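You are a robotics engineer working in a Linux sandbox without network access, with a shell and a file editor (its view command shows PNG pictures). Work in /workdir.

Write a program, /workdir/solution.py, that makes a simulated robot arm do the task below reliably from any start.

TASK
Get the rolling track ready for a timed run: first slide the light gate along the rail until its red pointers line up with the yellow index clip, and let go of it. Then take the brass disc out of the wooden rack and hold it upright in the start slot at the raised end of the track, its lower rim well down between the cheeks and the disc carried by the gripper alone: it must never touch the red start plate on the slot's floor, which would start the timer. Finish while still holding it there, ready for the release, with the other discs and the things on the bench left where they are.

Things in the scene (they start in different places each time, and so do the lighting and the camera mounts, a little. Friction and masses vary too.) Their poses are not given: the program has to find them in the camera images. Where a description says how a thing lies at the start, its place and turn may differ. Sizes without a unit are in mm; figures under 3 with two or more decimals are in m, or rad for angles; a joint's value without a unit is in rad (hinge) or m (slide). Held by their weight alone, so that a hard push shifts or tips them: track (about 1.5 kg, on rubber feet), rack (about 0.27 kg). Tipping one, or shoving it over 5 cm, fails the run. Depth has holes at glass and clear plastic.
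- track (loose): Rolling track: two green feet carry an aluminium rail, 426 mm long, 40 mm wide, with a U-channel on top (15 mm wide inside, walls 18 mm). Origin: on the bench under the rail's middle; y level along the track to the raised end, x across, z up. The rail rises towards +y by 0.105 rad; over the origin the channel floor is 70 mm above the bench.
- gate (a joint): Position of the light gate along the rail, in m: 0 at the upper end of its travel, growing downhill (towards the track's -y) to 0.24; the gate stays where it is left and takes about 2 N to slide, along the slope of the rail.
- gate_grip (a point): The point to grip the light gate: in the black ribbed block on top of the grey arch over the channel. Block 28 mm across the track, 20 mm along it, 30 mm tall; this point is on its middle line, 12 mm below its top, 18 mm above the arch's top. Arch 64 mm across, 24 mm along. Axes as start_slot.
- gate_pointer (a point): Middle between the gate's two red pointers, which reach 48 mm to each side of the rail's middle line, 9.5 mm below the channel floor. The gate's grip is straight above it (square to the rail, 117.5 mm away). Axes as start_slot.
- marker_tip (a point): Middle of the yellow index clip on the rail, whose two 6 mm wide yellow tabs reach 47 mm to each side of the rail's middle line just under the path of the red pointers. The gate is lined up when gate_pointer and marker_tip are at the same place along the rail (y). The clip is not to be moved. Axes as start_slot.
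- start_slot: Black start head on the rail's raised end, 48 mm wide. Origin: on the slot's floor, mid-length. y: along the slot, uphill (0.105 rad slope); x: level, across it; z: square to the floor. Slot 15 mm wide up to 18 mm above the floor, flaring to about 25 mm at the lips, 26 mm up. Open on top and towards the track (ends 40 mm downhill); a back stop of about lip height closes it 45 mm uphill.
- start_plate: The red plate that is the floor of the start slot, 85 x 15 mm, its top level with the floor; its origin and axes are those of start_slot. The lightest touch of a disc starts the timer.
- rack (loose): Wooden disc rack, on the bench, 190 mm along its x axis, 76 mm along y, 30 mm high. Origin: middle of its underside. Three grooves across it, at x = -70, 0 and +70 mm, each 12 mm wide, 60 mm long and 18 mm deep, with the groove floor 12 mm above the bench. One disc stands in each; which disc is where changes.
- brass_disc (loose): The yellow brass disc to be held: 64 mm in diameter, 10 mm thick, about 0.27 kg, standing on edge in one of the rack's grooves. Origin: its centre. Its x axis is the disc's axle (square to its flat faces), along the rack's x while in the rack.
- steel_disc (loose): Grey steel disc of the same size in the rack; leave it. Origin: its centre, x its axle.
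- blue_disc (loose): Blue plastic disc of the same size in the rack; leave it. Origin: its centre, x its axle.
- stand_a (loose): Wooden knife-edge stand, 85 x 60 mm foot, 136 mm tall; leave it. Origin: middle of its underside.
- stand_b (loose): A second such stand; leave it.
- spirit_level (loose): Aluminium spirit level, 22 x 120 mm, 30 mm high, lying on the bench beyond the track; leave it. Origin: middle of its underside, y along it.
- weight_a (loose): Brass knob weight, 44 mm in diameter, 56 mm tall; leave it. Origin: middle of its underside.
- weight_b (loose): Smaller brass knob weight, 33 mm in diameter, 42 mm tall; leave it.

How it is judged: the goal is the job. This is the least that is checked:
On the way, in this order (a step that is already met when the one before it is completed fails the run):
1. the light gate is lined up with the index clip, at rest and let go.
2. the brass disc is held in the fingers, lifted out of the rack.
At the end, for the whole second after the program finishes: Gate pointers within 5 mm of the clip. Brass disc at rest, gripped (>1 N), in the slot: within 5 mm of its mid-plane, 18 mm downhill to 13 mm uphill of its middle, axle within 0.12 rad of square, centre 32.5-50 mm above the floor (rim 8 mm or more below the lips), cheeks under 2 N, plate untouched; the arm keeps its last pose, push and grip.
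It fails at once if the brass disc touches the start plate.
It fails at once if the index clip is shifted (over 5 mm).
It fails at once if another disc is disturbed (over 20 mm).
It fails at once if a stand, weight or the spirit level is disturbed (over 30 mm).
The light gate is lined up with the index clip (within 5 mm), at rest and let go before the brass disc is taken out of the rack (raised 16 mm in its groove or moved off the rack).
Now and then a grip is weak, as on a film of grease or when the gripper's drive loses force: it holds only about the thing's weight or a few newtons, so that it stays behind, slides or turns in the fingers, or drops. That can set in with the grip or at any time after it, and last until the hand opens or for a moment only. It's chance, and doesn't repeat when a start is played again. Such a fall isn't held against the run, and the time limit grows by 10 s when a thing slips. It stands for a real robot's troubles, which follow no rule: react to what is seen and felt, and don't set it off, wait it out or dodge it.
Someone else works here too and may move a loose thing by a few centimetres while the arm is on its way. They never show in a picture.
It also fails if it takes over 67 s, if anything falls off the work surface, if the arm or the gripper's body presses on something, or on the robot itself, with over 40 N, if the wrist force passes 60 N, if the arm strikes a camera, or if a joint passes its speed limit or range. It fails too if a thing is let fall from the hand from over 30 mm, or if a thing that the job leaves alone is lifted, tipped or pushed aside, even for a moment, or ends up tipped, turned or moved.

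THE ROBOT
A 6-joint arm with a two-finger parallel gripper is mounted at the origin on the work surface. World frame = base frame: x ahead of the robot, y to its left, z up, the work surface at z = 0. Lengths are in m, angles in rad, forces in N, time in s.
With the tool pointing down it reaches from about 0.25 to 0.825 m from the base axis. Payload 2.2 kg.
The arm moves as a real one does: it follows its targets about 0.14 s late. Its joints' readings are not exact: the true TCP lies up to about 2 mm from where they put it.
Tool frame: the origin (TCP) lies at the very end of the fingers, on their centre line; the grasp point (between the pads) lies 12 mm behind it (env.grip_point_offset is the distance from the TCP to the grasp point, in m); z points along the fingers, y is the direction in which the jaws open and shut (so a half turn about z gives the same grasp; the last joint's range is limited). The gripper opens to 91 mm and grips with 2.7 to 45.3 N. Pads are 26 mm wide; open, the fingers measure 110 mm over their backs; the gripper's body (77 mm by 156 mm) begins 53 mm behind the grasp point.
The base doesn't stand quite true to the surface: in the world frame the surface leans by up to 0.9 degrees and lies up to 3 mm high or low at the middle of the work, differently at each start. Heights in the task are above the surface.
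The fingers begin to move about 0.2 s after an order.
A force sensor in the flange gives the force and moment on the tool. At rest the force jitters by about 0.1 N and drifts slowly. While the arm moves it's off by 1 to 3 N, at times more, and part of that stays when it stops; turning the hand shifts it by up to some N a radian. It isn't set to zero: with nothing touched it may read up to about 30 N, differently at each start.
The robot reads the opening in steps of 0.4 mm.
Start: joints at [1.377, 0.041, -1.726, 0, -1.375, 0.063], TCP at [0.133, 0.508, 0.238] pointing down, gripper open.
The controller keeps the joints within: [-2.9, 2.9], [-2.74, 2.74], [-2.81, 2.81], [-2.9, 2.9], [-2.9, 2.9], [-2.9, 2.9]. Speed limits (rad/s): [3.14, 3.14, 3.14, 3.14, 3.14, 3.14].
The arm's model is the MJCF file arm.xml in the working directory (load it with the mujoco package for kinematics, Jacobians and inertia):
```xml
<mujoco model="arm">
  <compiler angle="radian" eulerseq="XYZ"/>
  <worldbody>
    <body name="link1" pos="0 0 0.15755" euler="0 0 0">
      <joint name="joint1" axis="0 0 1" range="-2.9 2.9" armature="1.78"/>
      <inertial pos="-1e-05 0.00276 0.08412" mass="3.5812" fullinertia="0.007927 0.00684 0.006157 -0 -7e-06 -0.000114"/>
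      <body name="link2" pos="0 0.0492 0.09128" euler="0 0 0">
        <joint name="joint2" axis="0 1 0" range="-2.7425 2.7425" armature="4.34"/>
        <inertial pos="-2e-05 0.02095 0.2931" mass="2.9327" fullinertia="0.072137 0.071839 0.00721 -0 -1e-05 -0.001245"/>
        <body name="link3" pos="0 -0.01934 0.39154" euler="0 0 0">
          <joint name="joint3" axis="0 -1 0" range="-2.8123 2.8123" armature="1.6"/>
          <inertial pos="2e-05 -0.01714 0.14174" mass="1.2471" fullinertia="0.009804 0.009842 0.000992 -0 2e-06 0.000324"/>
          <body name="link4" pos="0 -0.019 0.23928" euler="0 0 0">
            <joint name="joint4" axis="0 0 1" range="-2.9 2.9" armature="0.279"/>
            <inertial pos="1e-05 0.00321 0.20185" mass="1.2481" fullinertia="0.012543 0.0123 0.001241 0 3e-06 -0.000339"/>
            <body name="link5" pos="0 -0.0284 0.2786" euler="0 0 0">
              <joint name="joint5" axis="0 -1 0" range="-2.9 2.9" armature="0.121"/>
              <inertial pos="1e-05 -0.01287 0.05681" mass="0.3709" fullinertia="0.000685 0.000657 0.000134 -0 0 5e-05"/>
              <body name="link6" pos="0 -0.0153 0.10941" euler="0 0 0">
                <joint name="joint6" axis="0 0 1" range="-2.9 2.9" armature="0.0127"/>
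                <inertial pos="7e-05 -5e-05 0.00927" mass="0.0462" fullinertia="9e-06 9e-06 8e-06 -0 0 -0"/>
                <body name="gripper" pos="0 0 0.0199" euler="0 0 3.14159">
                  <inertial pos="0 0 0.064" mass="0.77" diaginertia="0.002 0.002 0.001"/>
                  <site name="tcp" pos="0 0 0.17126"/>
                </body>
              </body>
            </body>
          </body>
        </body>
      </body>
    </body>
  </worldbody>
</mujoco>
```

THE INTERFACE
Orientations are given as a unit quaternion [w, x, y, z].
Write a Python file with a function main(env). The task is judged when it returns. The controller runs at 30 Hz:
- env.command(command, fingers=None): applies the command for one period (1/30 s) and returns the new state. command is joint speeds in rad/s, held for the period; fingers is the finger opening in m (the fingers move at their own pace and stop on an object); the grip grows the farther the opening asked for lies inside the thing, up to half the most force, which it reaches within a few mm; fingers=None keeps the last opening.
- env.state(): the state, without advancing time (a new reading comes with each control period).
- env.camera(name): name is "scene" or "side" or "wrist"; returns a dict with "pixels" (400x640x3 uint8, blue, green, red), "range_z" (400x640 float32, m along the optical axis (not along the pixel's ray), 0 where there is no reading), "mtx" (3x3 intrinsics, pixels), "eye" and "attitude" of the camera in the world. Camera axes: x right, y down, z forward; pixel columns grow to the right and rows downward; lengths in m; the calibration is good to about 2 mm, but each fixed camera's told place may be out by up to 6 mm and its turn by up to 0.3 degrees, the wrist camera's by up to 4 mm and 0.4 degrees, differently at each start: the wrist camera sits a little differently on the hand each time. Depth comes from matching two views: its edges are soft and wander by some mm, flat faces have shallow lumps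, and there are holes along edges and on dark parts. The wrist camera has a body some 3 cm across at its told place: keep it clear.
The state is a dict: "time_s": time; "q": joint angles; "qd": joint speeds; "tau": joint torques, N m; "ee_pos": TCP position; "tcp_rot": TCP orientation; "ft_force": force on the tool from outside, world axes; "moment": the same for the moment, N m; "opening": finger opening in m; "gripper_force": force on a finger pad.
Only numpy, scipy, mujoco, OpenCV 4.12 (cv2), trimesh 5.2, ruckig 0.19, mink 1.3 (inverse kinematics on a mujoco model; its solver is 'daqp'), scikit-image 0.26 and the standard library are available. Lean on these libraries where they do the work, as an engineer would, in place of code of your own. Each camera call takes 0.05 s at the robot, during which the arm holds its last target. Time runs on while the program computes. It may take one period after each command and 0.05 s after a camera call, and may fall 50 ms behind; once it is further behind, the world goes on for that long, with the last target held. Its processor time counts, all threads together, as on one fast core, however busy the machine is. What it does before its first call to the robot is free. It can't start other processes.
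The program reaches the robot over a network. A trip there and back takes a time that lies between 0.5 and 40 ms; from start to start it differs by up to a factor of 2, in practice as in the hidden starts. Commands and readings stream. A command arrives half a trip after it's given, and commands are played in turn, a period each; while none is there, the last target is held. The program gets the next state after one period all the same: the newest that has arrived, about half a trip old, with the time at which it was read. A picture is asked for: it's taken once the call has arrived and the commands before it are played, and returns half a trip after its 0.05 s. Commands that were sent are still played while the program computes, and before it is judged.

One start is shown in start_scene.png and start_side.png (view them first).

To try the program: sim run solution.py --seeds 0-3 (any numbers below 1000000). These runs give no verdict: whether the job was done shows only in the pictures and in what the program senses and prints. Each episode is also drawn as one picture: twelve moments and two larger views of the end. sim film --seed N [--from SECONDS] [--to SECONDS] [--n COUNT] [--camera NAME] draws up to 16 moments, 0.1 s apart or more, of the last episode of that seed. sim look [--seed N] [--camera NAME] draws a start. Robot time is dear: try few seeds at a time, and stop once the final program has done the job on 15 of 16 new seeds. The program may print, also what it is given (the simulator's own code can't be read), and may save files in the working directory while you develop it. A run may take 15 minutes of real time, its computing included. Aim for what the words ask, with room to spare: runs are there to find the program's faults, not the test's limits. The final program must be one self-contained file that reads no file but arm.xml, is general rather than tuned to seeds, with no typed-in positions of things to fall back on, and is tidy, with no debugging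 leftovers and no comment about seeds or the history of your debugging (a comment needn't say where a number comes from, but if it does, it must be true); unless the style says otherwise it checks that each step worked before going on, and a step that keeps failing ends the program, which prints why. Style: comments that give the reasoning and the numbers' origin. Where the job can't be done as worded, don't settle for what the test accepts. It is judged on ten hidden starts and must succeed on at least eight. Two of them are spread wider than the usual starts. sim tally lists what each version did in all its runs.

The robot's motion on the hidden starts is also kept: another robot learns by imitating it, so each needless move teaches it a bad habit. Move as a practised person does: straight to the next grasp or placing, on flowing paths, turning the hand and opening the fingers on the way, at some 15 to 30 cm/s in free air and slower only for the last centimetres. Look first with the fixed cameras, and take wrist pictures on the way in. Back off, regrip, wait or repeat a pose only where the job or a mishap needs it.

View /workdir/start_scene.png

View /workdir/start_side.png

```bash
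cd /workdir; ls -la; cat arm.xml; sim --help; sim run --help; sim look --help; sim film --help; nproc; python -V
```

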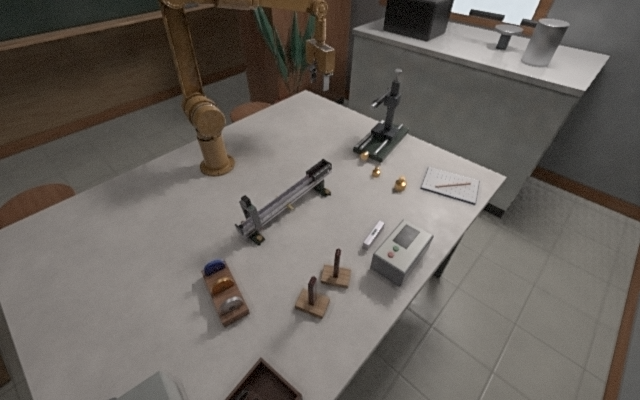

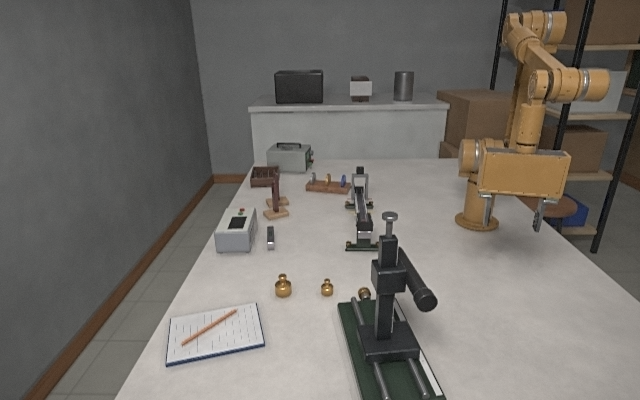

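```text
total 676
drwxr-xr-x  3 agent agent   4096 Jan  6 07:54 .
drwxr-xr-x 23 root  root    4096 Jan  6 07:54 ..
-rw-r--r--  1 agent agent   2060 Jan  1  1970 arm.xml
drwxr-xr-x  2 agent agent   4096 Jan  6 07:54 pics
-rw-r--r--  1 agent agent 350116 Jan  1  1970 start_scene.png
-rw-r--r--  1 agent agent 321793 Jan  1  1970 start_side.png
<mujoco model="arm">
  <compiler angle="radian" eulerseq="XYZ"/>
  <worldbody>
    <body name="link1" pos="0 0 0.15755" euler="0 0 0">
      <joint name="joint1" axis="0 0 1" range="-2.9 2.9" armature="1.78"/>
      <inertial pos="-1e-05 0.00276 0.08412" mass="3.5812" fullinertia="0.007927 0.00684 0.006157 -0 -7e-06 -0.000114"/>
      <body name="link2" pos="0 0.0492 0.09128" euler="0 0 0">
        <joint name="joint2" axis="0 1 0" range="-2.7425 2.7425" armature="4.34"/>
        <inertial pos="-2e-05 0.02095 0.2931" mass="2.9327" fullinertia="0.072137 0.071839 0.00721 -0 -1e-05 -0.001245"/>
        <body name="link3" pos="0 -0.01934 0.39154" euler="0 0 0">
          <joint name="joint3" axis="0 -1 0" range="-2.8123 2.8123" armature="1.6"/>
          <inertial pos="2e-05 -0.01714 0.14174" mass="1.2471" fullinertia="0.009804 0.009842 0.000992 -0 2e-06 0.000324"/>
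          <body name="link4" pos="0 -0.019 0.23928" euler="0 0 0">
            <joint name="joint4" axis="0 0 1" range="-2.9 2.9" armature="0.279"/>
            <inertial pos="1e-05 0.00321 0.20185" mass="1.2481" fullinertia="0.012543 0.0123 0.001241 0 3e-06 -0.000339"/>
            <body name="link5" pos="0 -0.0284 0.2786" euler="0 0 0">
              <joint name="joint5" axis="0 -1 0" range="-2.9 2.9" armature="0.121"/>
              <inertial pos="1e-05 -0.01287 0.05681" mass="0.3709" fullinertia="0.000685 0.000657 0.000134 -0 0 5e-05"/>
              <body name="link6" pos="0 -0.0153 0.10941" euler="0 0 0">
                <joint name="joint6" axis="0 0 1" range="-2.9 2.9" armature="0.0127"/>
                <inertial pos="7e-05 -5e-05 0.00927" mass="0.0462" fullinertia="9e-06 9e-06 8e-06 -0 0 -0"/>
                <body name="gripper" pos="0 0 0.0199" euler="0 0 3.14159">
                  <inertial pos="0 0 0.064" mass="0.77" diaginertia="0.002 0.002 0.001"/>
                  <site name="tcp" pos="0 0 0.17126"/>
                </body>
              </body>
            </body>
          </body>
        </body>
      </body>
    </body>
  </worldbody>
</mujoco>usage: sim [-h] {run,look,film,tally} ...

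positional arguments:
  {run,look,film,tally}

options:
  -h, --help            show this help message and exit
usage: sim run [-h] [--seeds SEEDS] [--film] program

positional arguments:
  program

options:
  -h, --help     show this help message and exit
  --seeds SEEDS
  --film
usage: sim look [-h] [--seed SEED] [--camera CAMERA]

options:
  -h, --help       show this help message and exit
  --seed SEED
  --camera CAMERA
usage: sim film [-h] [--seed SEED] [--from START] [--to STOP] [--n N]
                [--camera CAMERA]

options:
  -h, --help       show this help message and exit
  --seed SEED
  --from START
  --to STOP
  --n N
  --camera CAMERA
4
Python 3.13.15
```

```bash
cd /workdir; mkdir -p d; cat > cap.py <<'E'
import pickle, time, os, glob
def main(env):
    s=env.state()
    out={'s':s}
    for n in ('scene','side','wrist'):
        out[n]=env.camera(n)
    out['scene2']=env.camera('scene')
    k=len(glob.glob('/workdir/d/cap*.pkl'))
    pickle.dump(out,open(f'/workdir/d/cap{k}.pkl','wb'))
    print(k,s, env.grip_point_offset, [a for a in dir(env) if not a.startswith('_')])
    for n in ('scene','side','wrist'):
        print(n,{a:b for a,b in out[n].items() if a not in('pixels','range_z')})
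E
time sim run cap.py --seeds 0-3; ls d pics
```

```text
seed 0: ran (1.51 s)
  peaks (forces smoothed over 0.04 s; joint_speed as a share of its limit): {'wrist_N': 0.02, 'joint_speed': 0.0}
  printed:
    3 {'time_s': 0.0, 'q': array([ 1.37659418e+00,  4.16320853e-02, -1.72704195e+00,  1.37871435e-04,
           -1.37458901e+00,  6.25823498e-02]), 'qd': array([ 7.93067072e-04, -4.75965774e-04, -9.57795189e-04, -7.62455381e-04,
           -2.14663459e-03, -1.63234523e-05]), 'tau': array([-1.70728599e-03, -1.39119122e+01,  1.27265308e+01, -4.80802374e-01,
           -3.35319194e-02,  5.54386481e-03]), 'ee_pos': array([0.13322266, 0.50739499, 0.23764579]), 'tcp_rot': array([ 4.99611973e-04,  7.91832375e-01,  6.10737904e-01, -6.72682934e-04]), 'ft_force': array([  3.57474113,   6.12230304, -10.20711947]), 'moment': array([ 0.1597426 , -0.20581781, -0.06640338]), 'gripper_force': 0.0, 'opening': 0.09131} 0.0115 ['PlanningError', 'camera', 'command', 'grip_point_offset', 'state']
    scene {'mtx': array([[304.36967834,   0.        , 315.35509193],
           [  0.        , 304.36967834, 200.21228683],
           [  0.        ,   0.        ,   1.        ]]), 'eye': array([ 1.03772369, -0.49327744,  0.86840018]), 'attitude': array([-0.34739227,  0.86684073,  0.33329668, -0.12968837])}
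    side {'mtx': array([[385.45232645,   0.        , 314.4276018 ],
           [  0.        , 385.45232645, 198.98337909],
           [  0.        ,   0.        ,   1.        ]]), 'eye': array([0.52328531, 1.27299075, 0.60733694]), 'attitude': array([ 0.00701812, -0.02692825,  0.82582727, -0.56323613])}
    wrist {'mtx': array([[297.23226293,   0.        , 319.06314272],
           [  0.        , 297.23226293, 202.62094188],
           [  0.        ,   0.        ,   1.        ]]), 'eye': array([0.17059518, 0.57486291, 0.38910702]), 'attitude': array([ 0.13984461,  0.98186431, -0.1266724 , -0.01844065])}
seed 1: ran (1.51 s)
  peaks (forces smoothed over 0.04 s; joint_speed as a share of its limit): {'wrist_N': 0.02, 'joint_speed': 0.0}
  printed:
    1 {'time_s': 0.0, 'q': array([ 1.37661594e+00,  4.16265258e-02, -1.72705700e+00,  1.35140894e-04,
           -1.37459341e+00,  6.26045807e-02]), 'qd': array([-0.00027911,  0.00047461, -0.00144717, -0.00028587,  0.00143339,
            0.00139947]), 'tau': array([-1.62873416e-01, -1.96544922e+01,  1.72820861e+01, -4.97067064e-01,
           -1.29056012e-03,  1.29114770e-02]), 'ee_pos': array([0.13321101, 0.50739057, 0.23764118]), 'tcp_rot': array([ 5.05215502e-04,  7.91832353e-01,  6.10737923e-01, -6.77017613e-04]), 'ft_force': array([ 0.70496208, -6.37013304, -2.64643985]), 'moment': array([-0.05978704,  0.026498  , -0.06188493]), 'gripper_force': 0.0, 'opening': 0.09131} 0.0115 ['PlanningError', 'camera', 'command', 'grip_point_offset', 'state']
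    scene {'mtx': array([[304.36967834,   0.        , 315.35509193],
           [  0.        , 304.36967834, 200.21228683],
           [  0.        ,   0.        ,   1.        ]]), 'eye': array([ 1.0510056 , -0.50899716,  0.82784795]), 'attitude': array([-0.36414785,  0.86366642,  0.32022409, -0.13759792])}
    side {'mtx': array([[385.45232645,   0.        , 314.4276018 ],
           [  0.        , 385.45232645, 198.98337909],
           [  0.        ,   0.        ,   1.        ]]), 'eye': array([0.52991055, 1.29318745, 0.6091982 ]), 'attitude': array([ 0.01292233, -0.01147213,  0.82563186, -0.56394454])}
    wrist {'mtx': array([[297.23226293,   0.        , 319.06314272],
           [  0.        , 297.23226293, 202.62094188],
           [  0.        ,   0.        ,   1.        ]]), 'eye': array([0.17058743, 0.5748611 , 0.38911237]), 'attitude': array([ 0.13984366,  0.98186523, -0.1266661 , -0.01844222])}
seed 2: ran (1.51 s)
  peaks (forces smoothed over 0.04 s; joint_speed as a share of its limit): {'wrist_N': 0.02, 'joint_speed': 0.0}
  printed:
    2 {'time_s': 0.0, 'q': array([ 1.37661051e+00,  4.16367292e-02, -1.72704716e+00,  1.35894210e-04,
           -1.37459403e+00,  6.26109037e-02]), 'qd': array([-0.0002915 , -0.00053096,  0.00067774,  0.00092022,  0.00183393,
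           -0.0006406 ]), 'tau': array([ 3.78188659e-02, -2.00097296e+01,  1.71920779e+01, -4.76661046e-01,
           -3.99084500e-02, -1.02594128e-02]), 'ee_pos': array([0.13321424, 0.50739347, 0.2376408 ]), 'tcp_rot': array([ 5.05261427e-04,  7.91835985e-01,  6.10733214e-01, -6.77629866e-04]), 'ft_force': array([-0.27396466, -1.98873361, -8.90146945]), 'moment': array([ 0.06393254,  0.12650474, -0.02875998]), 'gripper_force': 0.0, 'opening': 0.09131} 0.0115 ['PlanningError', 'camera', 'command', 'grip_point_offset', 'state']
    scene {'mtx': array([[304.36967834,   0.        , 315.35509193],
           [  0.        , 304.36967834, 200.21228683],
           [  0.        ,   0.        ,   1.        ]]), 'eye': array([ 1.05394717, -0.48733936,  0.85035482]), 'attitude': array([-0.34360821,  0.86722965,  0.33315023, -0.13732097])}
    side {'mtx': array([[385.45232645,   0.        , 314.4276018 ],
           [  0.        , 385.45232645, 198.98337909],
           [  0.        ,   0.        ,   1.        ]]), 'eye': array([0.51771538, 1.28912184, 0.64433701]), 'attitude': array([ 0.01491524, -0.02420444,  0.83165598, -0.55456291])}
    wrist {'mtx': array([[297.23226293,   0.        , 319.06314272],
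           [  0.        , 297.23226293, 202.62094188],
           [  0.        ,   0.        ,   1.        ]]), 'eye': array([0.1706021 , 0.57486024, 0.3891128 ]), 'attitude': array([ 0.13984188,  0.98186451, -0.12667394, -0.0184401 ])}
seed 3: ran (1.51 s)
  peaks (forces smoothed over 0.04 s; joint_speed as a share of its limit): {'wrist_N': 0.03, 'joint_speed': 0.0}
  printed:
    0 {'time_s': 0.0, 'q': array([ 1.37658800e+00,  4.16378504e-02, -1.72705659e+00,  1.28518360e-04,
           -1.37457592e+00,  6.25997273e-02]), 'qd': array([-0.00088507,  0.00077669,  0.00028239,  0.00087515, -0.00068229,
           -0.00089739]), 'tau': array([ 2.01517557e-01, -1.39443953e+01,  1.72099742e+01, -4.38624663e-01,
           -2.68847569e-02, -1.92405044e-03]), 'ee_pos': array([0.13322813, 0.50739172, 0.23763574]), 'tcp_rot': array([ 5.05479396e-04,  7.91839008e-01,  6.10729300e-01, -6.72412556e-04]), 'ft_force': array([3.05197975, 0.34645387, 0.9856869 ]), 'moment': array([ 0.00345936, -0.04150691, -0.01476684]), 'gripper_force': 0.0, 'opening': 0.09131} 0.0115 ['PlanningError', 'camera', 'command', 'grip_point_offset', 'state']
    scene {'mtx': array([[304.36967834,   0.        , 315.35509193],
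           [  0.        , 304.36967834, 200.21228683],
           [  0.        ,   0.        ,   1.        ]]), 'eye': array([ 1.04324427, -0.4989985 ,  0.85978259]), 'attitude': array([-0.3432681 ,  0.86744923,  0.33673014, -0.12771711])}
    side {'mtx': array([[385.45232645,   0.        , 314.4276018 ],
           [  0.        , 385.45232645, 198.98337909],
           [  0.        ,   0.        ,   1.        ]]), 'eye': array([0.49380536, 1.29930097, 0.59706199]), 'attitude': array([ 0.01686847, -0.01854967,  0.81819486, -0.57439406])}
    wrist {'mtx': array([[297.23226293,   0.        , 319.06314272],
           [  0.        , 297.23226293, 202.62094188],
           [  0.        ,   0.        ,   1.        ]]), 'eye': array([0.17060791, 0.5748585 , 0.38910806]), 'attitude': array([ 0.13984489,  0.98186324, -0.12668079, -0.01843796])}
4 run
d:
cap0.pkl
cap1.pkl
cap2.pkl
cap3.pkl

pics:

real	0m4.609s
user	0m0.031s
sys	0m0.004s
```

```bash
cd /workdir; cat > v.py <<'E'
import pickle,cv2,numpy as np
from scipy.spatial.transform import Rotation as Ro
def R(q): return Ro.from_quat(q,scalar_first=True).as_matrix()
def cloud(c):
    K=c['mtx'];z=c['range_z'];v,u=np.mgrid[:400,:640]
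    P=np.stack([(u-K[0,2])/K[0,0]*z,(v-K[1,2])/K[1,1]*z,z],-1)
    return P@R(c['attitude']).T+c['eye']
E
python -c "
from v import *
rows=[]
for k in range(4):
    d=pickle.load(open(f'd/cap{k}.pkl','rb'))
    c=d['scene'];P=cloud(c)
    h=cv2.applyColorMap(np.clip((P[...,2]+.02)/.2*255,0,255).astype('u1'),cv2.COLORMAP_TURBO);h[c['range_z']==0]=0
    rows.append(np.hstack([cv2.resize(x[120:370,150:480],None,fx=2.4,fy=2.4,interpolation=cv2.INTER_CUBIC) for x in (c['pixels'],h)]))
cv2.imwrite('pics/a.png',np.vstack(rows[:2]));cv2.imwrite('pics/b.png',np.vstack(rows[2:]))
c=d['wrist'];P=cloud(c)
h=cv2.applyColorMap(np.clip((P[...,2]+.02)/.2*255,0,255).astype('u1'),cv2.COLORMAP_TURBO);h[c['range_z']==0]=0
c2=d['side'];P=cloud(c2)
h2=cv2.applyColorMap(np.clip((P[...,2]+.02)/.2*255,0,255).astype('u1'),cv2.COLORMAP_TURBO);h2[c2['range_z']==0]=0
cv2.imwrite('pics/c.png',np.vstack([np.hstack([c['pixels'],h]),np.hstack([c2['pixels'],h2])]))
s=d['s'];Rt=R(s['tcp_rot']);print(Rt);print(Rt.T@(c['eye']-s['ee_pos']),Rt.T@R(c['attitude']))
"
```

View /workdir/pics/a.png

View /workdir/pics/b.png

View /workdir/pics/c.png

```text
[[ 2.53997520e-01  9.67204763e-01 -4.55040311e-04]
 [ 9.67203418e-01 -2.53997925e-01 -1.61288380e-03]
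 [-1.67556819e-03 -3.04480595e-05 -9.99998596e-01]]
[ 0.07449395  0.01900556 -0.15158684] [[ 9.42906451e-05 -9.60673742e-01 -2.77679588e-01]
 [ 9.99999712e-01  2.99655107e-04 -6.97135057e-04]
 [ 7.52927450e-04 -2.77679442e-01  9.60673493e-01]]
```

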